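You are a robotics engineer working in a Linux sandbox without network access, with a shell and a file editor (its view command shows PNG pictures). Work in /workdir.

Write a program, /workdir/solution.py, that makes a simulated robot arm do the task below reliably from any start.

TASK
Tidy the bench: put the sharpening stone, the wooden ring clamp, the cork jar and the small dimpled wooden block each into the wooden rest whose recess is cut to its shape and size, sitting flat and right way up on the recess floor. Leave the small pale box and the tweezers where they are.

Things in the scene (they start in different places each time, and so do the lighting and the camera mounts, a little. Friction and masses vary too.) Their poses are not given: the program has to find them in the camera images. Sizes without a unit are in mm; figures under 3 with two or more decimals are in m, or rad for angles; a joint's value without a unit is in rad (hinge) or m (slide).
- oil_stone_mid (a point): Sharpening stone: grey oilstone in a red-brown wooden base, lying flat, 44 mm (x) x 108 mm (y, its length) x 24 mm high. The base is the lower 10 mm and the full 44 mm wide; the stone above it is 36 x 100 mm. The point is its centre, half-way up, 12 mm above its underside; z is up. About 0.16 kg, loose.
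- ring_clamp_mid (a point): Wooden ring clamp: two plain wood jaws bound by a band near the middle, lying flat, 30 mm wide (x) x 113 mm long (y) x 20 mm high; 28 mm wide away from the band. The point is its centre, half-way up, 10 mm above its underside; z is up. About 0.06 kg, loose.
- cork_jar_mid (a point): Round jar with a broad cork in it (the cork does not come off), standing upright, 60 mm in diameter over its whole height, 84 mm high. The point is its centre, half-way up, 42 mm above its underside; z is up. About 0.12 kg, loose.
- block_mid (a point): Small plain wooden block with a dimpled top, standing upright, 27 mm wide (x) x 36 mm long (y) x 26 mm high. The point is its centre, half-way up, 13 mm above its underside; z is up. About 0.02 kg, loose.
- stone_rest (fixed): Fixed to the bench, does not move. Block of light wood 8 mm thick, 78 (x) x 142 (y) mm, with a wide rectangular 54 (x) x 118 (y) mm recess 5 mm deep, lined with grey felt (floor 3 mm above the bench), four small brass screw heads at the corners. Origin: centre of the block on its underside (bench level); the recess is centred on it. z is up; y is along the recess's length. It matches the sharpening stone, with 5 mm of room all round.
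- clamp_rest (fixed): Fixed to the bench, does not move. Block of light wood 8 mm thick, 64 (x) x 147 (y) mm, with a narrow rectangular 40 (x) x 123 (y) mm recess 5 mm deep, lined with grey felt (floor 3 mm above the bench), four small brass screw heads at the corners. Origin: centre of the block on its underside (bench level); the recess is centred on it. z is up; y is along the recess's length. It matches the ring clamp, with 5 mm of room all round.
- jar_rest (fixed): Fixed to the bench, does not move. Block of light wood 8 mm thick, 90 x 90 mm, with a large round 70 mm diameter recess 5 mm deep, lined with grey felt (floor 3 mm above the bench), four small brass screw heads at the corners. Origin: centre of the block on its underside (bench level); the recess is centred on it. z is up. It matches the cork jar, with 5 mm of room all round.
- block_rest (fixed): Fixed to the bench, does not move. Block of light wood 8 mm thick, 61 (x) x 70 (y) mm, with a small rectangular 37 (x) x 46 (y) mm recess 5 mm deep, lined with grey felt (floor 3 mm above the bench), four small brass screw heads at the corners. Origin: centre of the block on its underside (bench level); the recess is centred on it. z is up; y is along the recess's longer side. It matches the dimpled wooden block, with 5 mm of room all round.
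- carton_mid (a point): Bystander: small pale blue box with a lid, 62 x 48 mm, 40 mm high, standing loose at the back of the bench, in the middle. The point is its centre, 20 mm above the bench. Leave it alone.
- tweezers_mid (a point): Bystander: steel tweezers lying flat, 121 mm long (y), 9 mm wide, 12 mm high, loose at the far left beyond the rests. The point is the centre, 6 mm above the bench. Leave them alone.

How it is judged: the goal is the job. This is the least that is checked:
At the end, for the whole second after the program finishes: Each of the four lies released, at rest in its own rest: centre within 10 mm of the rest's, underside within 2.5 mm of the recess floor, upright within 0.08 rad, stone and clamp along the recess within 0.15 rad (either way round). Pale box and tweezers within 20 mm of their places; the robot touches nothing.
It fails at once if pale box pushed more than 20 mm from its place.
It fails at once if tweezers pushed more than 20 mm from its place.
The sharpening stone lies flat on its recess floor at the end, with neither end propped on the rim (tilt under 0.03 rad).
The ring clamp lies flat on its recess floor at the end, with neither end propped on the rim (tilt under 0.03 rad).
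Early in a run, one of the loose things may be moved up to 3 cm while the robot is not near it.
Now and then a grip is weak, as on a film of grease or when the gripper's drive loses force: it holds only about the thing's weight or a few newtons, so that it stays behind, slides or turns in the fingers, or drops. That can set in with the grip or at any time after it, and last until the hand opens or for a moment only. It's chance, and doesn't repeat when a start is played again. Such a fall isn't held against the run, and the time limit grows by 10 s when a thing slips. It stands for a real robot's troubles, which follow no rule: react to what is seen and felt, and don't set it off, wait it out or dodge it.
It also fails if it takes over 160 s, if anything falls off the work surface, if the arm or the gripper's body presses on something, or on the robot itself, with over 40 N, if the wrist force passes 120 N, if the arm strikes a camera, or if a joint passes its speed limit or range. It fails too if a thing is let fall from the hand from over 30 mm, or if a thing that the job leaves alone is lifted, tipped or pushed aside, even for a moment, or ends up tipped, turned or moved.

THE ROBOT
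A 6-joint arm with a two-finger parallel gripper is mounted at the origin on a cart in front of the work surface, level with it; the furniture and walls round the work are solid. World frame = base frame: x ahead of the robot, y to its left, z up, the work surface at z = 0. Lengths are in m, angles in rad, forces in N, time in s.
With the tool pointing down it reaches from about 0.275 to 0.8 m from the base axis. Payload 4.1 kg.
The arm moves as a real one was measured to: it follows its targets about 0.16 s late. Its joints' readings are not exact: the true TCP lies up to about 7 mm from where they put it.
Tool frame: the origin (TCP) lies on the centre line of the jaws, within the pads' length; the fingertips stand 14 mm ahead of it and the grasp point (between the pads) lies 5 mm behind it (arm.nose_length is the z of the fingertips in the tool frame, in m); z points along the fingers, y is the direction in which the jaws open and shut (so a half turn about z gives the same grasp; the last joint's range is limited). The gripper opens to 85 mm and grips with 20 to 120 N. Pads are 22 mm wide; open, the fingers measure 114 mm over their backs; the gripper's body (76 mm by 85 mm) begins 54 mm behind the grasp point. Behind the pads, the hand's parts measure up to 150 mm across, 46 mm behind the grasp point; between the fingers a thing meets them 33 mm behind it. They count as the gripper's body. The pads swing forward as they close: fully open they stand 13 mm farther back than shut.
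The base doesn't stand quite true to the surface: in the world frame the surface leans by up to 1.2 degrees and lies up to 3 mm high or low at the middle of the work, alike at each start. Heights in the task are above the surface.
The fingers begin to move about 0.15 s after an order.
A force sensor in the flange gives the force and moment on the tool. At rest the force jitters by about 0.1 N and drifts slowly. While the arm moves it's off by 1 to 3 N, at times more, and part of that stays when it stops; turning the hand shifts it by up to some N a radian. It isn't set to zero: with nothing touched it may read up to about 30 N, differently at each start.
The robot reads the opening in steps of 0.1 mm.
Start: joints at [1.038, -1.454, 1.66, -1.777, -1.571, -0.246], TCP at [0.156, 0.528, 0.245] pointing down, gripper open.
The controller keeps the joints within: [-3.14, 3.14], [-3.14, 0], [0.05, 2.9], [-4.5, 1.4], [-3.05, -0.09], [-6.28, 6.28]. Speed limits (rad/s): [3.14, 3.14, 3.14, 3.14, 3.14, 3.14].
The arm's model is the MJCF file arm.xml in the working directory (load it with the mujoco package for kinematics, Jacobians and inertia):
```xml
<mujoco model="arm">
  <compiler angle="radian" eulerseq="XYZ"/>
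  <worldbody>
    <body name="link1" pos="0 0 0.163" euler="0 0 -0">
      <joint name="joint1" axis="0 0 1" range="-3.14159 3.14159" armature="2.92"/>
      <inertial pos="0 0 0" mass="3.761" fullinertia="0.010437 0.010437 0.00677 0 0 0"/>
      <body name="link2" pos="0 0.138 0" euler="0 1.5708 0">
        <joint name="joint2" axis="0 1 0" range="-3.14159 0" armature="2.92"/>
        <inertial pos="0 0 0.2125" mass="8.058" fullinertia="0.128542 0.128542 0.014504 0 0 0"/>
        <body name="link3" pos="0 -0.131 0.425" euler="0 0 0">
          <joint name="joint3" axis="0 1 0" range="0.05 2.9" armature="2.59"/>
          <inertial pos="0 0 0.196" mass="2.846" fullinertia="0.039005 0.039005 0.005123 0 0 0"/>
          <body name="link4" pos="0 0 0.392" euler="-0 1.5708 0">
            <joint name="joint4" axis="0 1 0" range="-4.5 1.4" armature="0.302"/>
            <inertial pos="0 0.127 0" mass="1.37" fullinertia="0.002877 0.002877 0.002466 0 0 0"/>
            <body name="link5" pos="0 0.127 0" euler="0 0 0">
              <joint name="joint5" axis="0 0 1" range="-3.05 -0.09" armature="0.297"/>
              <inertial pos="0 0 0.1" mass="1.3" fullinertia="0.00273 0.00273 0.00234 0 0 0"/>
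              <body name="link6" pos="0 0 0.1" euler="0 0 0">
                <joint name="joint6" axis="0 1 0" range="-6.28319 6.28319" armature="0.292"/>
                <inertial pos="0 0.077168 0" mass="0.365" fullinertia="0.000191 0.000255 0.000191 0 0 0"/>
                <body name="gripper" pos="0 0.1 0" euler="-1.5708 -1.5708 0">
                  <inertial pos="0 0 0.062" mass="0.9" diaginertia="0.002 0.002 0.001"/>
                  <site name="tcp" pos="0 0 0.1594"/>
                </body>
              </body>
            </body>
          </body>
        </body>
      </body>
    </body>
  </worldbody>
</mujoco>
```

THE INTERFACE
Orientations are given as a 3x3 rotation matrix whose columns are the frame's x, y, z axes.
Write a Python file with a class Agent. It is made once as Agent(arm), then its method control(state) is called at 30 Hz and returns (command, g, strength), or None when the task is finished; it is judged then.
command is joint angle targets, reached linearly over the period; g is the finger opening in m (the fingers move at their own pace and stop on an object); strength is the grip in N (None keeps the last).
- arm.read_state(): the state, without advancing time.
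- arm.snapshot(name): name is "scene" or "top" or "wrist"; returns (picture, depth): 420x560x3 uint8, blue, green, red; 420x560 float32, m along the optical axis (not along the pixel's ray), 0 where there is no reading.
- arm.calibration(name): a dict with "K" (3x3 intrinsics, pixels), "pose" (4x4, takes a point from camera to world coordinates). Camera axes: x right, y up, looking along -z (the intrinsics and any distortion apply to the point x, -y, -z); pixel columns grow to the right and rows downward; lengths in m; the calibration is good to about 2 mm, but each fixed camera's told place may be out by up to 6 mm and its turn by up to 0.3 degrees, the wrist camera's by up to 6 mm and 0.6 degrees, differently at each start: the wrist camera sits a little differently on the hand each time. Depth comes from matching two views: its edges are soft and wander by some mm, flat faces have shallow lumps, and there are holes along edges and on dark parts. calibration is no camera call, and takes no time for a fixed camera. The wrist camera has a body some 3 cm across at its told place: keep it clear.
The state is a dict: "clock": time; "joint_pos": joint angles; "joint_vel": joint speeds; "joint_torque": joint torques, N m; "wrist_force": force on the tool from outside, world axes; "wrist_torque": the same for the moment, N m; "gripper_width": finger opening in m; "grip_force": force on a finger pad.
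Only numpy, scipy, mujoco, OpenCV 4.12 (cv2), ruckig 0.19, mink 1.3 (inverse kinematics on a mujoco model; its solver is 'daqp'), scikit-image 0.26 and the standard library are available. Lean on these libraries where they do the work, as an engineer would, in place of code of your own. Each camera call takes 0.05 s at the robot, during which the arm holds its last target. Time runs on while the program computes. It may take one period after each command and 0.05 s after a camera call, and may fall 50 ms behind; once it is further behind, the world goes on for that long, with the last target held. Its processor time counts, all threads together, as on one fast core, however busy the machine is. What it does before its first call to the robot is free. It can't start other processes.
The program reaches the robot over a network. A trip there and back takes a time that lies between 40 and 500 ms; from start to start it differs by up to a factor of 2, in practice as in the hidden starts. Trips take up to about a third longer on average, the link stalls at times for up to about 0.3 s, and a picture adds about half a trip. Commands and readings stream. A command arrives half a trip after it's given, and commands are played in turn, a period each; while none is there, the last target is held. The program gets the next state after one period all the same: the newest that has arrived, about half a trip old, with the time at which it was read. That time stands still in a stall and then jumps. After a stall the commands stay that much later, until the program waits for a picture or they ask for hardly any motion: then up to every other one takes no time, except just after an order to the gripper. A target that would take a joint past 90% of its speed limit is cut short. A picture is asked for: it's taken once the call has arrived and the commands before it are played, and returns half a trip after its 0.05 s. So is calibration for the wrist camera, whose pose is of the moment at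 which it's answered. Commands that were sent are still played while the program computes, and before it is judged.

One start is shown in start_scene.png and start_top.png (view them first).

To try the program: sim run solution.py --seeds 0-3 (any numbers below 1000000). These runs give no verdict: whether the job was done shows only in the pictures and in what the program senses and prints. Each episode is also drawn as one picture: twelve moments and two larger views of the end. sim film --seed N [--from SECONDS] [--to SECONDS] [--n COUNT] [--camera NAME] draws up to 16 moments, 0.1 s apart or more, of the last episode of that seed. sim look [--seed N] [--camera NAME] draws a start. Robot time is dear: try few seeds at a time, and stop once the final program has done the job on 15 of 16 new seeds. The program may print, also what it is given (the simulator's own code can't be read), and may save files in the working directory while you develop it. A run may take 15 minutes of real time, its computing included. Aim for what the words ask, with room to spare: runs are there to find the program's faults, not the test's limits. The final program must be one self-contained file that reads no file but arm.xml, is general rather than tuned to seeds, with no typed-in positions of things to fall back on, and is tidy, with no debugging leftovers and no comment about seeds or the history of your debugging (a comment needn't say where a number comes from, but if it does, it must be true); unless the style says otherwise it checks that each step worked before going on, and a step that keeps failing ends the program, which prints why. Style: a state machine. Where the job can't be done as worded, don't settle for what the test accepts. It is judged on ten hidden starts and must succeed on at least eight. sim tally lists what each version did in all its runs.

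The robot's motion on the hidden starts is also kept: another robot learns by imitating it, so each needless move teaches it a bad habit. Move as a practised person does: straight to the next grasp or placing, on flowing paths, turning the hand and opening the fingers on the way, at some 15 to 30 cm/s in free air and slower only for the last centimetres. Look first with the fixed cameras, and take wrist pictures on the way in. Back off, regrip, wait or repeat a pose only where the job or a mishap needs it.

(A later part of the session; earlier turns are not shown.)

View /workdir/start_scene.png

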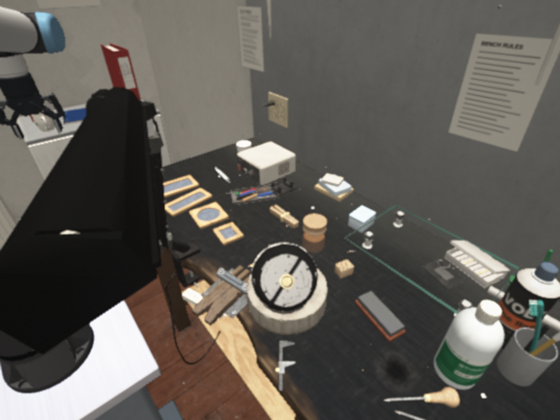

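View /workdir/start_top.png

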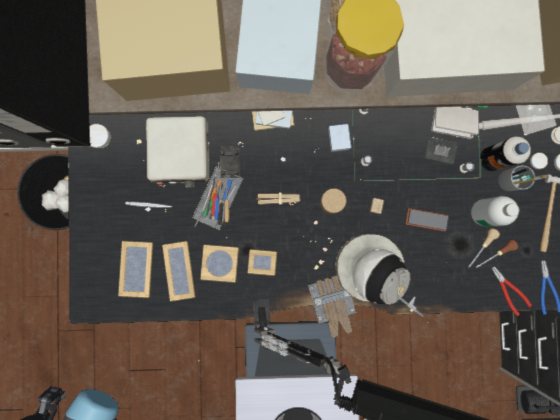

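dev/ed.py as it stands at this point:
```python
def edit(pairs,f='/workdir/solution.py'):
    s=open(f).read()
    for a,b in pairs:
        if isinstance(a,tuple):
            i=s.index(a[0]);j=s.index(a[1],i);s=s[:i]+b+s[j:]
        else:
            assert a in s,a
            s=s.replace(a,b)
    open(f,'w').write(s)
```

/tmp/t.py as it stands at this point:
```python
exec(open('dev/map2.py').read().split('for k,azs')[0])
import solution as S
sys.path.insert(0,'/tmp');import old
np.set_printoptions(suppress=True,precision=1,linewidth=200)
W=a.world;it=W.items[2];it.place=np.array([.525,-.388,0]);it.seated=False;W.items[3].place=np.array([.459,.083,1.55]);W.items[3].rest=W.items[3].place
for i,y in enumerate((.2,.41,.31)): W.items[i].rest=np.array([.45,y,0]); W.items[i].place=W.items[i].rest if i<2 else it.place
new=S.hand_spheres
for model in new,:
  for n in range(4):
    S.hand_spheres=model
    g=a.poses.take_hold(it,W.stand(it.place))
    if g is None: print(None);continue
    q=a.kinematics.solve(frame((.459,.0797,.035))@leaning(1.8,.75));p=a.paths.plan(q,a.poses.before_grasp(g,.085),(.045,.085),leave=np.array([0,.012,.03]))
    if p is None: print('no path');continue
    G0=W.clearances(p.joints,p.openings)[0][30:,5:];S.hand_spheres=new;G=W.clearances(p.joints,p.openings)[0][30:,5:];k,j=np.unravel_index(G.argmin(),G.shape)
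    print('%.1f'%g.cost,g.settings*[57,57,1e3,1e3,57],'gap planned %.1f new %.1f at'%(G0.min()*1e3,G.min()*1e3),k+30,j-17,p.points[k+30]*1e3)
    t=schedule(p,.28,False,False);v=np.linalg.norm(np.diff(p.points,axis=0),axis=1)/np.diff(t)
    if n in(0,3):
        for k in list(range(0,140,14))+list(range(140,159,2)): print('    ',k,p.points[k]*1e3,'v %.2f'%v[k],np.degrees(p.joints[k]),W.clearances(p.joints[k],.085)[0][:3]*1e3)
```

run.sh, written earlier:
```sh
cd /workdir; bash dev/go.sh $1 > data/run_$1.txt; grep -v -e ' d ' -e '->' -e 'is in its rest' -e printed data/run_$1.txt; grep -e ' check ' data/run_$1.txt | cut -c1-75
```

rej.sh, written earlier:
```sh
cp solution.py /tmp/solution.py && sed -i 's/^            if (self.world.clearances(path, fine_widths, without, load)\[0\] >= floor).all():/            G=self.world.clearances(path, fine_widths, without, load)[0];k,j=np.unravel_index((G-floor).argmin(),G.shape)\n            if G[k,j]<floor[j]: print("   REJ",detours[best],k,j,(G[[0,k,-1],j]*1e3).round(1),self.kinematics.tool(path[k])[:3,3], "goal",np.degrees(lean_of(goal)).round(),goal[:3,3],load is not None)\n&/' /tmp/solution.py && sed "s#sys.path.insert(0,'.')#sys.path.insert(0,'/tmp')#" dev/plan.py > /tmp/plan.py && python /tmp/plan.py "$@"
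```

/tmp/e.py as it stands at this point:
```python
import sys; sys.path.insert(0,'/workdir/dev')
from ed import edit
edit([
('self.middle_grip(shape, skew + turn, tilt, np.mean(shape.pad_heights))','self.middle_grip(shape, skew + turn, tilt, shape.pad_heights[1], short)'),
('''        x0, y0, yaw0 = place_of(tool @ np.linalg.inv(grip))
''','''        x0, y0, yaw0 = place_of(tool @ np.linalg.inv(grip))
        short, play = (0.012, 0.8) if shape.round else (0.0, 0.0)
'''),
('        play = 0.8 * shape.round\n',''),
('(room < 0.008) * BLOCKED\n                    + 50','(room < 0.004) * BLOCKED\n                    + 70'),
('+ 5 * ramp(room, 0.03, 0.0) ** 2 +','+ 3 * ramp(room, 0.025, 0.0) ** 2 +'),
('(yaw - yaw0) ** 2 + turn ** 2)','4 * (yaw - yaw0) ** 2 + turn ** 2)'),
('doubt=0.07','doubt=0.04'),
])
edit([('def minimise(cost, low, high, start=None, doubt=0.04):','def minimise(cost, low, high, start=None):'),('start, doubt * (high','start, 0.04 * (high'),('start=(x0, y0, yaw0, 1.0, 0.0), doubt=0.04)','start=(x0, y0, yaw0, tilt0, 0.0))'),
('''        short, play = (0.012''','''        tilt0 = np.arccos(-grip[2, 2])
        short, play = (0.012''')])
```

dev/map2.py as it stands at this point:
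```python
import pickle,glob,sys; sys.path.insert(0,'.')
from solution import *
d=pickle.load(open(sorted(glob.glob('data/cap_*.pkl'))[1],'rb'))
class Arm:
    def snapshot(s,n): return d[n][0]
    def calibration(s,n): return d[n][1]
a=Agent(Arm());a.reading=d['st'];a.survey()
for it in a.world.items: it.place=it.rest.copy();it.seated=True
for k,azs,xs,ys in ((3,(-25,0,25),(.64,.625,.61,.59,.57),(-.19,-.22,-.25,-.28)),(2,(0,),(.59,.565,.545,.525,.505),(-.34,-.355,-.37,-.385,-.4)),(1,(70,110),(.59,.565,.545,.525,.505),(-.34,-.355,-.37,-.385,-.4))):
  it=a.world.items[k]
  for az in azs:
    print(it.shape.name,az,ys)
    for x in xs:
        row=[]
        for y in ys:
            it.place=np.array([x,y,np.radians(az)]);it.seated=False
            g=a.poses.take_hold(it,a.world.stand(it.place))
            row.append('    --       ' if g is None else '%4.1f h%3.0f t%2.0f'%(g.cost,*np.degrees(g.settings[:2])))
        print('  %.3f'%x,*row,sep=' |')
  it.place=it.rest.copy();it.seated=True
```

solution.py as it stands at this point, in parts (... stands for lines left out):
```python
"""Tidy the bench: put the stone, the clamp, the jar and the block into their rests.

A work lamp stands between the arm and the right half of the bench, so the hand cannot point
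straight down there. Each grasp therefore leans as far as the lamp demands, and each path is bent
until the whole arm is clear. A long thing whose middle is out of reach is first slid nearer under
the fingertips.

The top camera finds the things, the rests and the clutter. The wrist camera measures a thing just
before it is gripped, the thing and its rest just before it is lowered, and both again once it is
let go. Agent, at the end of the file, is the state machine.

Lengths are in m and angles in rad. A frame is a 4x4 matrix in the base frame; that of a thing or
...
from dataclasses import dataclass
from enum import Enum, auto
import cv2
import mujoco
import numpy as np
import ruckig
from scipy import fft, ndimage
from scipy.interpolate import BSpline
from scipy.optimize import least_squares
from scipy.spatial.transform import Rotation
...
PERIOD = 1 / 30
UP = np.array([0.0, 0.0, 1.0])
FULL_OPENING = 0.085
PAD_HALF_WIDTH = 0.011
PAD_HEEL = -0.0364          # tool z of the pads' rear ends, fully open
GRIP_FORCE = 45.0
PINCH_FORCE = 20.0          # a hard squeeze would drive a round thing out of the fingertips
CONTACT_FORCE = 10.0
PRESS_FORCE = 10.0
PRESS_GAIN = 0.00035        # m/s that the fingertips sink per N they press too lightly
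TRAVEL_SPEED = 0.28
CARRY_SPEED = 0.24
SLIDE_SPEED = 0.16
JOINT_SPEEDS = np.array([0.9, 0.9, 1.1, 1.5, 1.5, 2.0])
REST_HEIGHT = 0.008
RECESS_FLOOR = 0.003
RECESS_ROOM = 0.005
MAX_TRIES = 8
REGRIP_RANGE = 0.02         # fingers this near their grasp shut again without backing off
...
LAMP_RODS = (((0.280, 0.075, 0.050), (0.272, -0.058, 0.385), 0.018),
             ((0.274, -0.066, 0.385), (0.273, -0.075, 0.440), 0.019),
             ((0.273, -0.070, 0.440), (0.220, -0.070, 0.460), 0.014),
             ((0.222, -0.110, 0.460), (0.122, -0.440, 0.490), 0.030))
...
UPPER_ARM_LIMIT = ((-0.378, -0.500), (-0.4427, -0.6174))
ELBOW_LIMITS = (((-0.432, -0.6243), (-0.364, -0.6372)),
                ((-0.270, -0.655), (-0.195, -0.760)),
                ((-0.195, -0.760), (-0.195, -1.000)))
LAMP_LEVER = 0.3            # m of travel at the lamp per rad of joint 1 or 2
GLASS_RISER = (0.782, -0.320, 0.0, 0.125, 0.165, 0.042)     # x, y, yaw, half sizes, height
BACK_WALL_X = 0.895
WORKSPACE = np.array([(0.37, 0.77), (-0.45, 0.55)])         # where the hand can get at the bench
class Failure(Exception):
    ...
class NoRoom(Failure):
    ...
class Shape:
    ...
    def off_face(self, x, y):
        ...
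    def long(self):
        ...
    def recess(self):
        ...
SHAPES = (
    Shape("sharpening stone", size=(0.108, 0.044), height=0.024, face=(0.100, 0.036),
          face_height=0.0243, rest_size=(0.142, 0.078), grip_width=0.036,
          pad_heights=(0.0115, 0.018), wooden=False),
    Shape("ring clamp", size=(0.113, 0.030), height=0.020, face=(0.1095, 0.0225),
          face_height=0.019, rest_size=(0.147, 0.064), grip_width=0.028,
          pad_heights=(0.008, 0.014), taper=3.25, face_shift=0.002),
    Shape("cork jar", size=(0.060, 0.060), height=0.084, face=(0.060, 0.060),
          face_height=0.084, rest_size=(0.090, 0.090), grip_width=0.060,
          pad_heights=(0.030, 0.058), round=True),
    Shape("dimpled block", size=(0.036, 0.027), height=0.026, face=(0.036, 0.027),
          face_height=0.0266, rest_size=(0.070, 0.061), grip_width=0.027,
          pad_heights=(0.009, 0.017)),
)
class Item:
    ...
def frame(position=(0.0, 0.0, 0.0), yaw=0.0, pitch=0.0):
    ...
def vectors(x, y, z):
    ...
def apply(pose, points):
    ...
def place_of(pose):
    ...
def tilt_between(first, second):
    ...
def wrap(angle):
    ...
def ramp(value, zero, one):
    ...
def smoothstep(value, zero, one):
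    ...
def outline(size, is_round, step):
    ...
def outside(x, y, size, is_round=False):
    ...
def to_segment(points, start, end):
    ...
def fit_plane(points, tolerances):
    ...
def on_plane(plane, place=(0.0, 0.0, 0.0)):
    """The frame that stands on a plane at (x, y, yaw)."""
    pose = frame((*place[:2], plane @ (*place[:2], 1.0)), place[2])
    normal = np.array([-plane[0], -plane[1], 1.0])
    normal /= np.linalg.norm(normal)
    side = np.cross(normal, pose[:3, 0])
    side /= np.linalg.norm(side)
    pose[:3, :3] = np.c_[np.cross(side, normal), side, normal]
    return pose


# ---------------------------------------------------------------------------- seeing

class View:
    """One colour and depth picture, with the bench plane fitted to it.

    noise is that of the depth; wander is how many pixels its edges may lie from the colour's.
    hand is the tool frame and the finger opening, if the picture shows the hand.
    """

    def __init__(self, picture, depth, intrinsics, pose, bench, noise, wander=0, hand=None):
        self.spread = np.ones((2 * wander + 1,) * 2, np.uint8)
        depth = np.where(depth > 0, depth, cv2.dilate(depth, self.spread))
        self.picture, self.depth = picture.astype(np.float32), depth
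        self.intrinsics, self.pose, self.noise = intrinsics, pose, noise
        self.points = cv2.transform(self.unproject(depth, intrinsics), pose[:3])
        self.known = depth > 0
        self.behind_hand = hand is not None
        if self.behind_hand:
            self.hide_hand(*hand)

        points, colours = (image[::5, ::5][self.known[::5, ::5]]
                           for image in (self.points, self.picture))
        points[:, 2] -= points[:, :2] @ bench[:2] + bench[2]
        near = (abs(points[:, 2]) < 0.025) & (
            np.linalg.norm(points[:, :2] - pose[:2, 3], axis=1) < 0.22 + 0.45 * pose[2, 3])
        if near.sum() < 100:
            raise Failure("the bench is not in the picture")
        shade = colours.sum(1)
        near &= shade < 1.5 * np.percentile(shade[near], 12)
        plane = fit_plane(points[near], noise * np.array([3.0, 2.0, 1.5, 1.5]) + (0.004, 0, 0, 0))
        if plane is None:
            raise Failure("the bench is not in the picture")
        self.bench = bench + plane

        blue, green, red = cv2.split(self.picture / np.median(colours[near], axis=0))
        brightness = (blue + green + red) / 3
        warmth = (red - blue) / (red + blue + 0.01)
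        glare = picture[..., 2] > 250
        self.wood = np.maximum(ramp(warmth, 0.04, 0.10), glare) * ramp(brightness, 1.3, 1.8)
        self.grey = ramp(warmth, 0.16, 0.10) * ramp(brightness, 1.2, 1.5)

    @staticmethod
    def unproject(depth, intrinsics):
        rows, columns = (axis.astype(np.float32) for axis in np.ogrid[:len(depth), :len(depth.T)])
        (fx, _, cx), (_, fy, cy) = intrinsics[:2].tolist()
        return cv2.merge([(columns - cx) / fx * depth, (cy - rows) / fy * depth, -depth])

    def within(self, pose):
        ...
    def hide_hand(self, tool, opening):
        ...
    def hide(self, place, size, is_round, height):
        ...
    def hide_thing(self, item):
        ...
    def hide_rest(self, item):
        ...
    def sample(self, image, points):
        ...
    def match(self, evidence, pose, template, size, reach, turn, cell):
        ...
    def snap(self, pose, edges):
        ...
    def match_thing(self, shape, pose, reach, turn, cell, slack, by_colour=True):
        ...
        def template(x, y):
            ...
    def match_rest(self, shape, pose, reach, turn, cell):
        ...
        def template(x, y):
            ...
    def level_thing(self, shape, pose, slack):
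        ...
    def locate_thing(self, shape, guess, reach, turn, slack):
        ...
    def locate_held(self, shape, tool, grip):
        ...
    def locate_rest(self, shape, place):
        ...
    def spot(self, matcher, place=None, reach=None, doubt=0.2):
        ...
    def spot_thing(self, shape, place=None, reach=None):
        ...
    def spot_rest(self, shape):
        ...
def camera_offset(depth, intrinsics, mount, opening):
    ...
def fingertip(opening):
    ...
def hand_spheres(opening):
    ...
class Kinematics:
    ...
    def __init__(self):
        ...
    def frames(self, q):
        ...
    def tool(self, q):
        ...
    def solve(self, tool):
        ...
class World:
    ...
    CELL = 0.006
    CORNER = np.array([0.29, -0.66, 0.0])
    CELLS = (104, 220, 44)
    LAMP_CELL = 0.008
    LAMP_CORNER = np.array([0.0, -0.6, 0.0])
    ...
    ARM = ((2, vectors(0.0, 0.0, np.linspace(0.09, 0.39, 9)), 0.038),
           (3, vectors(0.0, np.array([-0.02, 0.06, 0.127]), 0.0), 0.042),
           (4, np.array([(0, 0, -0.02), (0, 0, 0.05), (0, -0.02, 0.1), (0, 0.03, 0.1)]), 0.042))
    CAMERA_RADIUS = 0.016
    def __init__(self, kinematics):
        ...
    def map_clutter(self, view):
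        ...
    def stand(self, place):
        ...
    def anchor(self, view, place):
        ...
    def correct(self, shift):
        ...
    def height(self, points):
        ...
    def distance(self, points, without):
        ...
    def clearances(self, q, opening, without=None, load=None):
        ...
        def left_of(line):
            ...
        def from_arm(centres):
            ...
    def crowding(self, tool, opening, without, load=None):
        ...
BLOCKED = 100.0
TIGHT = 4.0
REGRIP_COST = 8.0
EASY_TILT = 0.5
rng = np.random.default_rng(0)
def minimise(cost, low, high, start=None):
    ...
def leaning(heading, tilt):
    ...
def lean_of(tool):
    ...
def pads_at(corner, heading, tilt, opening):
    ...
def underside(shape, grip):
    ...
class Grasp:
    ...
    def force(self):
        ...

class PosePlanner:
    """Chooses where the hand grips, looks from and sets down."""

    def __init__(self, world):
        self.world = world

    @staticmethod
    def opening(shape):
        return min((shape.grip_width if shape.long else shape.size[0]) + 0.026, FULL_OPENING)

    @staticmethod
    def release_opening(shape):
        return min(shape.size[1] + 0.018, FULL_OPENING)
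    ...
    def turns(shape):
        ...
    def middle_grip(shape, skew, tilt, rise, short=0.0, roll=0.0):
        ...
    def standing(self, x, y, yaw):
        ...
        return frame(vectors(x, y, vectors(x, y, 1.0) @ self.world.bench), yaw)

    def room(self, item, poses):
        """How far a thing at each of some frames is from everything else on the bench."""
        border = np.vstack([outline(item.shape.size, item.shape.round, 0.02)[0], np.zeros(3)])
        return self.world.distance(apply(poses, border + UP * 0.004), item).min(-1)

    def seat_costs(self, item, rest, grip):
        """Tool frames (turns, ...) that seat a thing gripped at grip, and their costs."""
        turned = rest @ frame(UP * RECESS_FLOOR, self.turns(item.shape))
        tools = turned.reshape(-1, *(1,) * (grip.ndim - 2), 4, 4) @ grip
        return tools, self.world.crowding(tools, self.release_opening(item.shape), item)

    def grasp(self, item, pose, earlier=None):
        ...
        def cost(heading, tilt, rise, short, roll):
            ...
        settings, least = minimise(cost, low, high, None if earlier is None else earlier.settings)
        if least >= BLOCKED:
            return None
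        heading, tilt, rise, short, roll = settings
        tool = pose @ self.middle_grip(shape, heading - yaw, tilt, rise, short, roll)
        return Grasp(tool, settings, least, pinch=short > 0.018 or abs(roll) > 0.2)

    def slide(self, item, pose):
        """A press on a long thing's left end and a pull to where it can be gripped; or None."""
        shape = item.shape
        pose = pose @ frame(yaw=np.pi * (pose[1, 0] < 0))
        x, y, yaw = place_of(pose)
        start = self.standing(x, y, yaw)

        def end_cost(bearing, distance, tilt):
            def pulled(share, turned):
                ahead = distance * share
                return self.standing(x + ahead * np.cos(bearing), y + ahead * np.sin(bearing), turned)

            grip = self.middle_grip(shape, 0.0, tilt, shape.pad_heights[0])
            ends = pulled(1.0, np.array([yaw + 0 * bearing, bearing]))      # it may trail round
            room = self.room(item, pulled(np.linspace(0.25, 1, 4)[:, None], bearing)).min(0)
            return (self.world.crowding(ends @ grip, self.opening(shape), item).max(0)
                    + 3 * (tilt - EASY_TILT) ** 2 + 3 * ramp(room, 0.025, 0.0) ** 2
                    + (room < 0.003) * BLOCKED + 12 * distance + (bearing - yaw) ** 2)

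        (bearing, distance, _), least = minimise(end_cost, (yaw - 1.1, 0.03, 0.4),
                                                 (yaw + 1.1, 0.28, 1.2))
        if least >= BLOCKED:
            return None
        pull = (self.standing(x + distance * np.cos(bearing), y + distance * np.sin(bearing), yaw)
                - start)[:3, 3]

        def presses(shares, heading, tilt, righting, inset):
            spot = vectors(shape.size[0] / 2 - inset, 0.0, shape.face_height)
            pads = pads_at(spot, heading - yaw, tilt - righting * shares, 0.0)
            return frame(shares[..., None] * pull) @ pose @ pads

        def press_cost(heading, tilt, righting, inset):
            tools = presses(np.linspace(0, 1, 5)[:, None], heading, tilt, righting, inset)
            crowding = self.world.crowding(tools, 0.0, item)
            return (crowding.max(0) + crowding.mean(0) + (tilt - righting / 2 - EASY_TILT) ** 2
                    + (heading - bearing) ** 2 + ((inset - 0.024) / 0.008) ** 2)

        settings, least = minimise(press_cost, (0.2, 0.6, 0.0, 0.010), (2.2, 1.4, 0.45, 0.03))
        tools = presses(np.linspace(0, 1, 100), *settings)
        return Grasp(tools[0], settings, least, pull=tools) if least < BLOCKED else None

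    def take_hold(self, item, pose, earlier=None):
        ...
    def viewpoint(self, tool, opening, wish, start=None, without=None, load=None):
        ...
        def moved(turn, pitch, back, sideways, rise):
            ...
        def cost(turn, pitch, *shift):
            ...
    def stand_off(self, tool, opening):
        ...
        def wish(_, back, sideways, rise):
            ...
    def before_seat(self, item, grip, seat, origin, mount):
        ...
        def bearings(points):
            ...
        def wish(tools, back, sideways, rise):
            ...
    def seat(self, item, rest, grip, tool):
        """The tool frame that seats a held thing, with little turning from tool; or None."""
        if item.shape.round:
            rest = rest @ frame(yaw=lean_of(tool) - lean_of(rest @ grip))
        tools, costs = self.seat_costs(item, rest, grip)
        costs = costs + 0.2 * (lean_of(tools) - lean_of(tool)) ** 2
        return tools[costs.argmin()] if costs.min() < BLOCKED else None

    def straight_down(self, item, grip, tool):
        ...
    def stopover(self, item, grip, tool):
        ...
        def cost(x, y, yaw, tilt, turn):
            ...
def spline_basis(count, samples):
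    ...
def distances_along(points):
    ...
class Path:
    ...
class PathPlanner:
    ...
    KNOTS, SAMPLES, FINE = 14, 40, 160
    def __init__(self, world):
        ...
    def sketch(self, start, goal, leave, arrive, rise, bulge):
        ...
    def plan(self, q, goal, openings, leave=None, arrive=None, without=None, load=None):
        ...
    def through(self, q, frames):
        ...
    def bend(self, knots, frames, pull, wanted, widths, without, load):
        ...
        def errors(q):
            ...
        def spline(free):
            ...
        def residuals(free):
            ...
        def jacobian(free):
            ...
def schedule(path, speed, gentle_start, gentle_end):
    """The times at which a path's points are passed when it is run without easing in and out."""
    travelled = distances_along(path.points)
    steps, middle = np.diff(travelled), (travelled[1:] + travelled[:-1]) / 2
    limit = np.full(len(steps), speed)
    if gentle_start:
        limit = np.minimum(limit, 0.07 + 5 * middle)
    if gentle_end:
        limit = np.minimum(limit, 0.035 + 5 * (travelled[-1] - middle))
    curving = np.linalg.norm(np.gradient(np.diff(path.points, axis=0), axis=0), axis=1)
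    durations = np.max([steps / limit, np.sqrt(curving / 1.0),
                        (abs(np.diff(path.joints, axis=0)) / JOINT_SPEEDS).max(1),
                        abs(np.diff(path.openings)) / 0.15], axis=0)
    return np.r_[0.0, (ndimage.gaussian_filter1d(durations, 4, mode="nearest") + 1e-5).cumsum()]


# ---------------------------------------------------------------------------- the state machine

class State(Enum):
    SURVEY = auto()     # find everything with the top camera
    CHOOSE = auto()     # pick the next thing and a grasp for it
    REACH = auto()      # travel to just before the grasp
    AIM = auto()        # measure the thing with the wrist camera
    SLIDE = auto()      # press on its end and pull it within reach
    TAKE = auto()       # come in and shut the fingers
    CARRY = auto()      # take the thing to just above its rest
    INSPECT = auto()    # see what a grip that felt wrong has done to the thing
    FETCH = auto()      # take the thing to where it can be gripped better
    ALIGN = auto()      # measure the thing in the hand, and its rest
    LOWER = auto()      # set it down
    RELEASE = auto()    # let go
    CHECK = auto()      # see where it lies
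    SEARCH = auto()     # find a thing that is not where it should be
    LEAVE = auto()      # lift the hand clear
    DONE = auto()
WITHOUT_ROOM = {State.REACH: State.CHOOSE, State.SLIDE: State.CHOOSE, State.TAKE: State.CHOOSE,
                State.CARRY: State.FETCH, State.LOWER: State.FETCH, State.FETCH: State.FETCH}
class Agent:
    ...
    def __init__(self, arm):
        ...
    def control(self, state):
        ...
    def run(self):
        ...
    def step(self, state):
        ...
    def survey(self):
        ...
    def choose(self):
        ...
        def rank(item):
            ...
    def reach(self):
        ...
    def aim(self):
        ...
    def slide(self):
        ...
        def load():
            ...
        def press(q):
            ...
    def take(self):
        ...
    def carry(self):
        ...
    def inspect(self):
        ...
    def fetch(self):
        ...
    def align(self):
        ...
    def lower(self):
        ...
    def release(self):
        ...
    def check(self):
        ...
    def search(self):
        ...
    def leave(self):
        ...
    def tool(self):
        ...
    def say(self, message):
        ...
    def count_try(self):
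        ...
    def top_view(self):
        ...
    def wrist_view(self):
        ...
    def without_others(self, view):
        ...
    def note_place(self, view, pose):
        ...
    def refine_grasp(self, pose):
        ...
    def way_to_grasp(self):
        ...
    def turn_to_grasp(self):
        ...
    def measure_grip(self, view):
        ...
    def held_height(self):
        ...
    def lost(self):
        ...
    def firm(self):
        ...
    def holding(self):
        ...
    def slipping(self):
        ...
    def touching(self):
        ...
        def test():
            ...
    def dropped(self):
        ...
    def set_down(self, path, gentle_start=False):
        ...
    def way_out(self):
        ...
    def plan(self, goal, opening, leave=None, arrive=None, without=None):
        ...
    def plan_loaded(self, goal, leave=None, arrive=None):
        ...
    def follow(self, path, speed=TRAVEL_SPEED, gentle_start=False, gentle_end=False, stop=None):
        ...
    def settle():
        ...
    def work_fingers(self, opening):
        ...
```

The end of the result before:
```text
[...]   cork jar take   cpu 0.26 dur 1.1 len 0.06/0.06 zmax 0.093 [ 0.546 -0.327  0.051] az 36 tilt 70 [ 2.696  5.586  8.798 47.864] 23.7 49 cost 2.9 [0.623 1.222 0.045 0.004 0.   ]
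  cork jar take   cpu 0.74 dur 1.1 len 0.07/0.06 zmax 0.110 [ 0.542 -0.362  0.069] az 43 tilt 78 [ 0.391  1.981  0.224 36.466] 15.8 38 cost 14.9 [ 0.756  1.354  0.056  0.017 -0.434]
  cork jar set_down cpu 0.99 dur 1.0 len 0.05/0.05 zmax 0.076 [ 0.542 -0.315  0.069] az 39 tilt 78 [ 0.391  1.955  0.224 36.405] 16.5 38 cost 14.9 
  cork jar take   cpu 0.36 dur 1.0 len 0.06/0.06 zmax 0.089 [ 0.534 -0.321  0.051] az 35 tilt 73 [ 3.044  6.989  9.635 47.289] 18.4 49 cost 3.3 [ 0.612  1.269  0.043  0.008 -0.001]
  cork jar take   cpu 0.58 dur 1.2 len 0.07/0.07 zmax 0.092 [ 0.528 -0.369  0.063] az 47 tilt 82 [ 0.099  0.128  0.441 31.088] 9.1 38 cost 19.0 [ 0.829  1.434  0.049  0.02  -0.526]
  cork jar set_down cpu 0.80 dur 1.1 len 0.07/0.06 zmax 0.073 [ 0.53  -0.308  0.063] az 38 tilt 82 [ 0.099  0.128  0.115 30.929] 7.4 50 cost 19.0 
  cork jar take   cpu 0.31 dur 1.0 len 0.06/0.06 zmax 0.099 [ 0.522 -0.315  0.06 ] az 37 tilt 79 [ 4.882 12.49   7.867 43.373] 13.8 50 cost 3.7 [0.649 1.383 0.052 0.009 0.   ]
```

```bash
cd /workdir && export OMP_NUM_THREADS=1 OPENBLAS_NUM_THREADS=1; cat > /tmp/e.py <<'E'
import sys; sys.path.insert(0,'/workdir/dev')
from ed import edit
edit([
(('''    @staticmethod
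    def turns(''','''    @staticmethod
    def middle_grip'''),''),
(('    def seat_costs(','        tools = turned.reshape'),'''    def seat_costs(self, item, rest, grip, round_turns=6):
        """Tool frames (turns, ...) that seat a thing gripped at grip, and their costs."""
        turns = np.linspace(0, 2 * np.pi, round_turns if item.shape.round else 2, endpoint=False)
        turned = rest @ frame(UP * RECESS_FLOOR, turns)
'''),
('''        if item.shape.round:
            rest = rest @ frame(yaw=lean_of(tool) - lean_of(rest @ grip))
        tools, costs = self.seat_costs(item, rest, grip)
''','''        tools, costs = self.seat_costs(item, rest, grip, round_turns=48)
'''),
])
E
python /tmp/e.py; J=1 bash dev/rej.sh 10 40 > data/plan.txt; grep -v -E '\[[12, ]*\] all four' data/plan.txt;  bash dev/run.sh 104,106,111,112 | grep -v drawn; grep -h -e 'cork' data/run_104,106* | cut -c1-150
```

```text
seed 104: ran (59.71 s, 3.59 s of it while the program computed)
  peaks (forces smoothed over 0.04 s; joint_speed as a share of its limit): {'wrist_N': 6.98, 'joint_speed': 0.48}
    data/r26328927
          braked [ 0.1588 -0.4966 -1.4595]
      16.2 s  the sharpening stone is slipping
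          braked [-0.2156 -0.7422 -0.5473]
      40.0 s  the cork jar slipped out of the fingers
      58.2 s  all four things are in their rests
seed 106: ran (56.75 s, 2.99 s of it while the program computed)
  peaks (forces smoothed over 0.04 s; joint_speed as a share of its limit): {'wrist_N': 9.74, 'joint_speed': 0.53}
    data/r26328842
          braked [-0.4284 -1.1391 -2.9156]
      44.6 s  the cork jar is slipping
      55.1 s  all four things are in their rests
seed 111: ran (49.41 s, 3.45 s of it while the program computed)
  peaks (forces smoothed over 0.04 s; joint_speed as a share of its limit): {'wrist_N': 3.9, 'joint_speed': 0.53}
    data/r26330036
          braked [ 0.2774 -0.8487 -3.6932]
          braked [-0.4591 -0.8958 -2.5043]
      35.3 s  the cork jar is slipping
      47.4 s  stopped in CHOOSE: cannot reach the dimpled block
seed 112: ran (49.89 s, 1.87 s of it while the program computed)
  peaks (forces smoothed over 0.04 s; joint_speed as a share of its limit): {'wrist_N': 16.39, 'joint_speed': 0.47}
    data/r26330642
      48.4 s  all four things are in their rests
4 run
      32.9 reach cork  -> [ 0.5684 -0.3329  0.1013] az 43 tilt 78 w 0.0450
          aim cork  d [-0.2 -2.1 -0.2] yaw -0.000 tilt 0.007 [ 0.5266 -0.3902  0.    ]
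      36.4 take cork  -> [ 0.535  -0.3794  0.0685] az 52 tilt 85 w 0.0850 cost 20.3 [ 0.9076  1.4849  0.0525  0.0197 -0.53  ]
      38.8 set_down cork  -> [ 0.5778 -0.1389  0.0702] az 49 tilt 85 w 0.0594
      40.0 s  the cork jar slipped out of the fingers
          search cork  d [-17.4  27.3  -0.3] yaw -0.000 tilt 0.012 [ 0.5083 -0.351  -0.0037]
      41.3 reach cork  -> [ 0.5522 -0.3043  0.1008] az 36 tilt 76 w 0.0850
          aim cork  d [-1.8 -1.6 -0.2] yaw -0.000 tilt 0.004 [ 0.5066 -0.3527 -0.0037]
      43.0 take cork  -> [ 0.5148 -0.3458  0.0643] az 40 tilt 79 w 0.0850 cost 16.9 [ 0.6919  1.3817  0.0474  0.0175 -0.5136]
      45.0 set_down cork  -> [ 0.5231 -0.3119  0.0647] az 38 tilt 79 w 0.0642
          check cork  d [-0.3 -0.4 -0.3] yaw -0.000 tilt 0.006 [ 0.5143 -0.3189 -0.0354]
      47.0 reach cork  -> [ 0.5494 -0.2905  0.1006] az 36 tilt 79 w 0.0780
          aim cork  d [-0.8 -0.  -0.2] yaw -0.000 tilt 0.014 [ 0.5135 -0.3189 -0.0355]
      48.7 take cork  -> [ 0.5124 -0.3196  0.0636] az 34 tilt 78 w 0.0850 cost 3.7 [0.5926 1.3605 0.0527 0.0056 0.    ]
      50.5 carry cork  -> [0.5245 0.3638 0.0971] az 61 tilt 58 w 0.0562
          align cork  d [-1.  -1.2  0.4] yaw -0.000 tilt 0.006 [0.5357 0.3825 0.4025]
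      54.9 set_down cork  -> [0.4523 0.3048 0.0715] az 81 tilt 77 w 0.0568
          check cork  d [0.1 0.7 2.4] yaw 0.000 tilt 0.009 [0.4523 0.3056 0.7789]
      57.2 s  the cork jar is in its rest
      57.2 leave cork  -> [0.4594 0.3481 0.1112] az 81 tilt 77 w 0.0780
      31.4 reach cork  -> [ 0.5997 -0.337   0.108 ] az 44 tilt 72 w 0.0450
          aim cork  d [ 3.4 -0.6 -0.5] yaw -0.000 tilt 0.008 [ 0.5598 -0.3958 -0.0001]
      34.8 take cork  -> [ 0.5651 -0.3892  0.0623] az 52 tilt 79 w 0.0850 cost 12.7 [ 0.9002  1.3753  0.0488  0.0153 -0.2438]
      37.2 set_down cork  -> [ 0.5496 -0.3095  0.0631] az 39 tilt 79 w 0.0595
          check cork  d [ 1.1 -1.1 -0.4] yaw -0.000 tilt 0.007 [ 0.5438 -0.3161 -0.2181]
      40.0 reach cork  -> [ 0.5728 -0.2949  0.1112] az 36 tilt 75 w 0.0780
          aim cork  d [-0.3 -0.6 -0.6] yaw 0.000 tilt 0.004 [ 0.5434 -0.3167 -0.2181]
      41.8 take cork  -> [ 0.5381 -0.3206  0.0694] az 36 tilt 74 w 0.0850 cost 2.6 [0.6257 1.2997 0.0579 0.0006 0.    ]
      43.7 carry cork  -> [0.5452 0.3021 0.1014] az 38 tilt 59 w 0.0562
          inspect cork  d [-1.9 -2.7  0.9] yaw -0.000 tilt 0.016 [ 0.5436 -0.3172 -0.2198]
      44.6 s  the cork jar is slipping
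      44.6 set_down cork  -> [ 0.5402 -0.3198  0.069 ] az 36 tilt 77 w 0.0576
          check cork  d [-0.2  0.7 -0.4] yaw -0.000 tilt 0.003 [ 0.5436 -0.3166 -0.2199]
      46.3 take cork  -> [ 0.5402 -0.319   0.0687] az 35 tilt 73 w 0.0780 cost 2.5 [0.6107 1.2794 0.0576 0.0031 0.    ]
      47.5 carry cork  -> [0.5353 0.299  0.1009] az 34 tilt 57 w 0.0561
          align cork  d [-0.4 -0.9  0.8] yaw 0.000 tilt 0.013 [ 0.5546  0.3118 -0.2599]
      51.6 set_down cork  -> [0.4373 0.295  0.0758] az 34 tilt 73 w 0.0558
          check cork  d [-0.1  0.9  2.6] yaw 0.000 tilt 0.002 [ 0.4404  0.2971 -0.2438]
      54.1 s  the cork jar is in its rest
      54.1 leave cork  -> [0.47   0.3174 0.1185] az 34 tilt 73 w 0.0780
      22.0 reach cork  -> [ 0.5722 -0.327   0.1133] az 40 tilt 76 w 0.0480
          aim cork  d [-0.5 -6.4 -0.2] yaw -0.000 tilt 0.008 [ 0.5349 -0.3774 -0.    ]
      26.5 take cork  -> [ 0.5394 -0.3724  0.0718] az 47 tilt 81 w 0.0850 cost 16.1 [ 0.8261  1.4153  0.0556  0.0133 -0.4798]
      28.6 set_down cork  -> [ 0.5301 -0.3076  0.0722] az 38 tilt 81 w 0.0616
          check cork  d [-1.8  1.2 -0.3] yaw -0.000 tilt 0.005 [ 0.5233 -0.3103 -0.1555]
      31.0 reach cork  -> [ 0.5583 -0.2865  0.1076] az 35 tilt 77 w 0.0780
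          aim cork  d [-0.8 -0.2 -0.1] yaw -0.000 tilt 0.002 [ 0.5225 -0.3104 -0.1555]
      32.6 take cork  -> [ 0.5208 -0.3116  0.0667] az 36 tilt 79 w 0.0850 cost 2.9 [0.6321 1.3705 0.0558 0.0047 0.    ]
      34.4 carry cork  -> [0.558  0.2627 0.1009] az 50 tilt 67 w 0.0569
          inspect cork  d [-0.1  0.4  0.3] yaw 0.000 tilt 0.013 [ 0.5221 -0.3108 -0.1583]
      35.3 s  the cork jar is slipping
      35.3 set_down cork  -> [ 0.5204 -0.3116  0.0706] az 36 tilt 79 w 0.0589
          check cork  d [-0.1  0.5 -0.2] yaw -0.000 tilt 0.003 [ 0.5218 -0.3101 -0.1584]
      37.0 take cork  -> [ 0.5183 -0.3125  0.0685] az 35 tilt 78 w 0.0780 cost 2.8 [0.6165 1.3596 0.058  0.0026 0.    ]
      38.2 carry cork  -> [0.5433 0.232  0.099 ] az 40 tilt 61 w 0.0567
          align cork  d [-1.  -0.7  0.8] yaw -0.000 tilt 0.003 [ 0.5611  0.2471 -0.1025]
      42.0 set_down cork  -> [0.454  0.1835 0.0753] az 47 tilt 78 w 0.0565
          check cork  d [0.7 0.7 2.8] yaw -0.000 tilt 0.001 [0.4569 0.1867 0.0483]
      44.2 s  the cork jar is in its rest
      10.4 reach cork  -> [ 0.626  -0.0708  0.1373] az 53 tilt 36 w 0.0480
          aim cork  d [-0.  -8.1  0.4] yaw 0.000 tilt 0.002 [ 0.6133 -0.0959 -0.0002]
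      13.3 take cork  -> [ 0.6092 -0.1013  0.0701] az 53 tilt 39 w 0.0850 cost 0.1 [0.9211 0.6773 0.0573 0.0005 0.    ]
      15.1 carry cork  -> [0.4934 0.081  0.0973] az 49 tilt 35 w 0.0566
          align cork  d [ 0.3 -0.5  0.6] yaw -0.000 tilt 0.004 [ 0.5018  0.088  -0.0696]
      17.3 set_down cork  -> [0.4232 0.0811 0.0731] az 49 tilt 39 w 0.0566
          check cork  d [0.7 0.7 3.5] yaw 0.000 tilt 0.000 [ 0.4283  0.0868 -0.0648]
      19.2 s  the cork jar is in its rest
```

```bash
cd /workdir && export OMP_NUM_THREADS=1 OPENBLAS_NUM_THREADS=1; cat > /tmp/t.py <<'E'
import pickle,glob,sys,time; sys.path.insert(0,'.')
from solution import *
for f in sorted(glob.glob('data/r26330036/v*.pkl')):
    r=pickle.load(open(f,'rb'))
    if r['cam']=='top': v=View(r['pic'],r['depth'],r['K'],r['pose'],np.zeros(3),.0035,3);print(r['clock'],v.spot_thing(SHAPES[3],(.6,-.23,0),.06),r['pose'][:2,3])
E
python /tmp/t.py; grep -n 'def slide(self, item' solution.py; sed -n '/def slide(self, item/,/def viewpoint/p' solution.py
```

```text
0.0 (array([ 0.608     , -0.24699988, -0.3141579 ]), 0.8150063157081604) [0.52655073 0.00381167]
10.9083 (array([ 0.63544495, -0.24805033, -0.22440736]), 0.8132126331329346) [0.52792663 0.00897633]
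21.1667 (array([ 0.63799998, -0.24800002, -0.31416116]), 0.8100224733352661) [0.52988781 0.0098648 ]
30.1417 (array([ 0.54220062, -0.21821964, -0.22440268]), 0.15669359266757965) [0.52988781 0.0098648 ]
36.1 (array([ 0.63680177, -0.2091328 ,  0.60586969]), 0.14683957397937775) [0.52988781 0.0098648 ]
43.2833 (array([ 0.63499988, -0.2500002 , -0.22440779]), 0.8129191994667053) [0.52787455 0.00678594]
857:    def slide(self, item, pose):
    def slide(self, item, pose):
        """A press on a long thing's left end and a pull to where it can be gripped; or None."""
        shape = item.shape
        pose = pose @ frame(yaw=np.pi * (pose[1, 0] < 0))
        x, y, yaw = place_of(pose)
        start = self.standing(x, y, yaw)

        def end_cost(bearing, distance, tilt):
            def pulled(share, turned):
                ahead = distance * share
                return self.standing(x + ahead * np.cos(bearing), y + ahead * np.sin(bearing), turned)

            grip = self.middle_grip(shape, 0.0, tilt, shape.pad_heights[0])
            ends = pulled(1.0, np.array([yaw + 0 * bearing, bearing]))      # it may trail round
            room = self.room(item, pulled(np.linspace(0.25, 1, 4)[:, None], bearing)).min(0)
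            return (self.world.crowding(ends @ grip, self.opening(shape), item).max(0)
                    + 3 * (tilt - EASY_TILT) ** 2 + 3 * ramp(room, 0.025, 0.0) ** 2
                    + (room < 0.003) * BLOCKED + 12 * distance + (bearing - yaw) ** 2)

        (bearing, distance, _), least = minimise(end_cost, (yaw - 1.1, 0.03, 0.4),
                                                 (yaw + 1.1, 0.28, 1.2))
        if least >= BLOCKED:
            return None
        pull = (self.standing(x + distance * np.cos(bearing), y + distance * np.sin(bearing), yaw)
                - start)[:3, 3]

        def presses(shares, heading, tilt, righting, inset):
            spot = vectors(shape.size[0] / 2 - inset, 0.0, shape.face_height)
            pads = pads_at(spot, heading - yaw, tilt - righting * shares, 0.0)
            return frame(shares[..., None] * pull) @ pose @ pads

        def press_cost(heading, tilt, righting, inset):
            tools = presses(np.linspace(0, 1, 5)[:, None], heading, tilt, righting, inset)
            crowding = self.world.crowding(tools, 0.0, item)
            return (crowding.max(0) + crowding.mean(0) + (tilt - righting / 2 - EASY_TILT) ** 2
                    + (heading - bearing) ** 2 + ((inset - 0.024) / 0.008) ** 2)

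        settings, least = minimise(press_cost, (0.2, 0.6, 0.0, 0.010), (2.2, 1.4, 0.45, 0.03))
        tools = presses(np.linspace(0, 1, 100), *settings)
        return Grasp(tools[0], settings, least, pull=tools) if least < BLOCKED else None

    def take_hold(self, item, pose, earlier=None):
        """A grip if there is one, else a slide if the thing's shape allows it; or None."""
        if earlier is not None and earlier.pull is not None:
            return self.slide(item, pose) or self.grasp(item, pose)
        grasp = self.grasp(item, pose, earlier)
        return self.slide(item, pose) if grasp is None and item.shape.long else grasp

    def viewpoint(self, tool, opening, wish, start=None, without=None, load=None):
```

```bash
cd /workdir && export OMP_NUM_THREADS=1 OPENBLAS_NUM_THREADS=1; cat > /tmp/e.py <<'E'
import sys; sys.path.insert(0,'/workdir/dev')
from ed import edit
edit([
(('    def slide(self, item, pose)','    def take_hold'),'''    def pull(self, item, x, y, yaw):
        """The shift along the bench that brings a thing to where it can be gripped; or None."""
        shape = item.shape

        def pulled(bearing, distance, turned):
            return self.standing(x + distance * np.cos(bearing), y + distance * np.sin(bearing),
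                                 turned)

        def cost(bearing, distance, heading, tilt):
            if shape.long:      # it ends between its old direction and that of the pull
                headings, aslant = np.array(np.broadcast_arrays(yaw, bearing)), bearing - yaw
            else:
                headings, aslant = heading[None], 0.0
            grips = pulled(bearing, distance, headings) @ self.middle_grip(
                shape, 0.0, tilt, shape.pad_heights[0])
            on_the_way = np.linspace(0.25, 1, 4)[:, None] * distance
            room = self.room(item, pulled(bearing, on_the_way, headings[-1])).min(0)
            return (self.world.crowding(grips, self.opening(shape), item).max(0)
                    + 3 * (tilt - EASY_TILT) ** 2 + 3 * ramp(room, 0.025, 0.0) ** 2
                    + (room < 0.003) * BLOCKED + 12 * distance + aslant ** 2)

        (bearing, distance, *_), least = minimise(cost, (0.3, 0.03, 0.0, 0.4), (3.6, 0.28, 1.6, 1.2))
        shift = (pulled(bearing, distance, yaw) - self.standing(x, y, yaw))[:3, 3]
        return shift if least < BLOCKED else None

    def slide(self, item, pose):
        """A press on top of a low thing, near its left end if it is long, and a pull; or None."""
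        shape = item.shape
        pose = pose @ frame(yaw=np.pi * (pose[1, 0] < 0))
        x, y, yaw = place_of(pose)
        shift = self.pull(item, x, y, yaw)
        if shift is None:
            return None
        offset, play = (shape.size[0] / 2 - 0.024, 0.014) if shape.long else (0.0, 0.004)

        def presses(shares, heading, tilt, righting, stray):
            spot = vectors(offset + stray, 0.0, shape.face_height)
            pads = pads_at(spot, heading - yaw, tilt - righting * shares, 0.0)
            return frame(shares[..., None] * shift) @ pose @ pads

        def cost(heading, tilt, righting, stray):
            tools = presses(np.linspace(0, 1, 5)[:, None], heading, tilt, righting, stray)
            crowding = self.world.crowding(tools, 0.0, item)
            return (crowding.max(0) + crowding.mean(0) + (tilt - righting / 2 - EASY_TILT) ** 2
                    + shape.long * (heading - yaw) ** 2 + 3 * (stray / play) ** 2)

        settings, least = minimise(cost, (0.0, 0.5, -0.3, -play), (2.2, 1.4, 0.45, play))
        tools = presses(np.linspace(0, 1, 100), *settings)
        return Grasp(tools[0], settings, least, pull=tools) if least < BLOCKED else None

'''),
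('''        """A grip if there is one, else a slide if the thing's shape allows it; or None."""''','''        """A grip if there is one, else a slide, which would tip the tall jar; or None."""'''),
('return self.slide(item, pose) if grasp is None and item.shape.long else grasp','return grasp if grasp or item.shape.round else self.slide(item, pose)'),
('# press on its end and pull it within reach','# press on it and pull it to where it can be gripped'),
('''A long thing whose middle is out of reach is first slid nearer under
the fingertips.''','''A thing that cannot be gripped well where it lies is first brought
nearer: a low one is slid under the fingertips, and the jar is moved in a light pinch.'''),
])
E
python /tmp/e.py; sed -i "s/'%4.1f h%3.0f t%2.0f'%(g.cost,\*np.degrees(g.settings\[:2\]))/'%4.1f h%3.0f t%2.0f %s'%(g.cost,*np.degrees(g.settings[:2]),'' if g.pull is None else ((g.pull[-1]-g.pull[0])[:2,3]*1e3).round())/;s/(2,(0,),(.59,.565,.545,.525,.505),(-.34,-.355,-.37,-.385,-.4)),//;s/(.64,.625,.61,.59,.57),(-.19,-.22,-.25,-.28)/(.64,.625,.61),(-.22,-.25,-.28)/;s/(.59,.565,.545,.525,.505),(-.34,-.355,-.37,-.385,-.4)/(.59,.545,.525,.505),(-.34,-.37,-.385,-.4)/" dev/map2.py; python dev/map2.py
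```

```text
dimpled block -25 (-0.22, -0.25, -0.28)
  0.640 | 5.2 h  3 t37  | 2.6 h 23 t43 [-79. 122.] | 3.3 h 31 t46 [-82. 149.]
  0.625 | 4.3 h  8 t40  | 0.7 h 24 t46 [-41.  42.] | 1.0 h 31 t49 [-32.  32.]
  0.610 | 3.9 h  7 t44  | 5.3 h 34 t53  | 5.2 h 33 t52 
dimpled block 0 (-0.22, -0.25, -0.28)
  0.640 | 3.9 h  4 t37  | 2.9 h 93 t66 [-89. 144.] | 4.0 h 88 t69 [-88. 153.]
  0.625 | 2.5 h 12 t41  | 3.4 h 18 t43  | 4.9 h 26 t45 
  0.610 | 2.2 h  9 t44  | 3.3 h 16 t46  | 4.5 h 26 t47 
dimpled block 25 (-0.22, -0.25, -0.28)
  0.640 | 4.4 h  7 t38  | 2.6 h 24 t43 [-75. 120.] | 3.3 h 32 t45 [-73.  88.]
  0.625 | 2.4 h 14 t43  | 2.9 h 21 t44  | 3.8 h 29 t48 
  0.610 | 2.3 h 12 t45  | 2.8 h 22 t47  | 3.3 h 29 t49 
ring clamp 70 (-0.34, -0.37, -0.385, -0.4)
  0.590 | 2.6 h 34 t55 [ 28. 215.] | 3.2 h 42 t59 [ 27. 242.] | 3.7 h 45 t59 [ 27. 257.] | 4.5 h 48 t61 [ 30. 277.]
  0.545 | 2.2 h 33 t63 [ 54. 189.] | 3.6 h 38 t65 [ 70. 240.] | 4.7 h 40 t65 [ 63. 247.] | 6.7 h 43 t67 [ 55. 247.]
  0.525 | 2.5 h 31 t65 [ 65. 183.] | 4.0 h 36 t67 [ 69. 216.] | 5.7 h 39 t68 [ 70. 228.] | 8.9 h 41 t69 [ 76. 253.]
  0.505 | 2.9 h 33 t70 [ 85. 189.] | 4.8 h 35 t70 [ 86. 217.] | 7.3 h 39 t72 [ 85. 229.] |    --       
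ring clamp 110 (-0.34, -0.37, -0.385, -0.4)
  0.590 | 3.1 h 34 t60 [ 33. 236.] | 4.2 h 40 t61 [ 30. 241.] | 5.1 h 41 t62 [ 28. 255.] | 6.6 h 45 t64 [ 30. 271.]
  0.545 | 3.9 h 32 t66 [ 64. 251.] | 5.4 h 36 t68 [ 79. 253.] | 7.2 h 40 t70 [ 75. 265.] |    --       
  0.525 | 4.4 h 32 t70 [ 79. 251.] | 6.4 h 36 t71 [ 77. 224.] | 9.5 h 38 t73 [ 82. 251.] |    --       
  0.505 | 5.0 h 31 t72 [113. 252.] | 8.4 h 36 t75 [ 92. 231.] |    --        |    --
```

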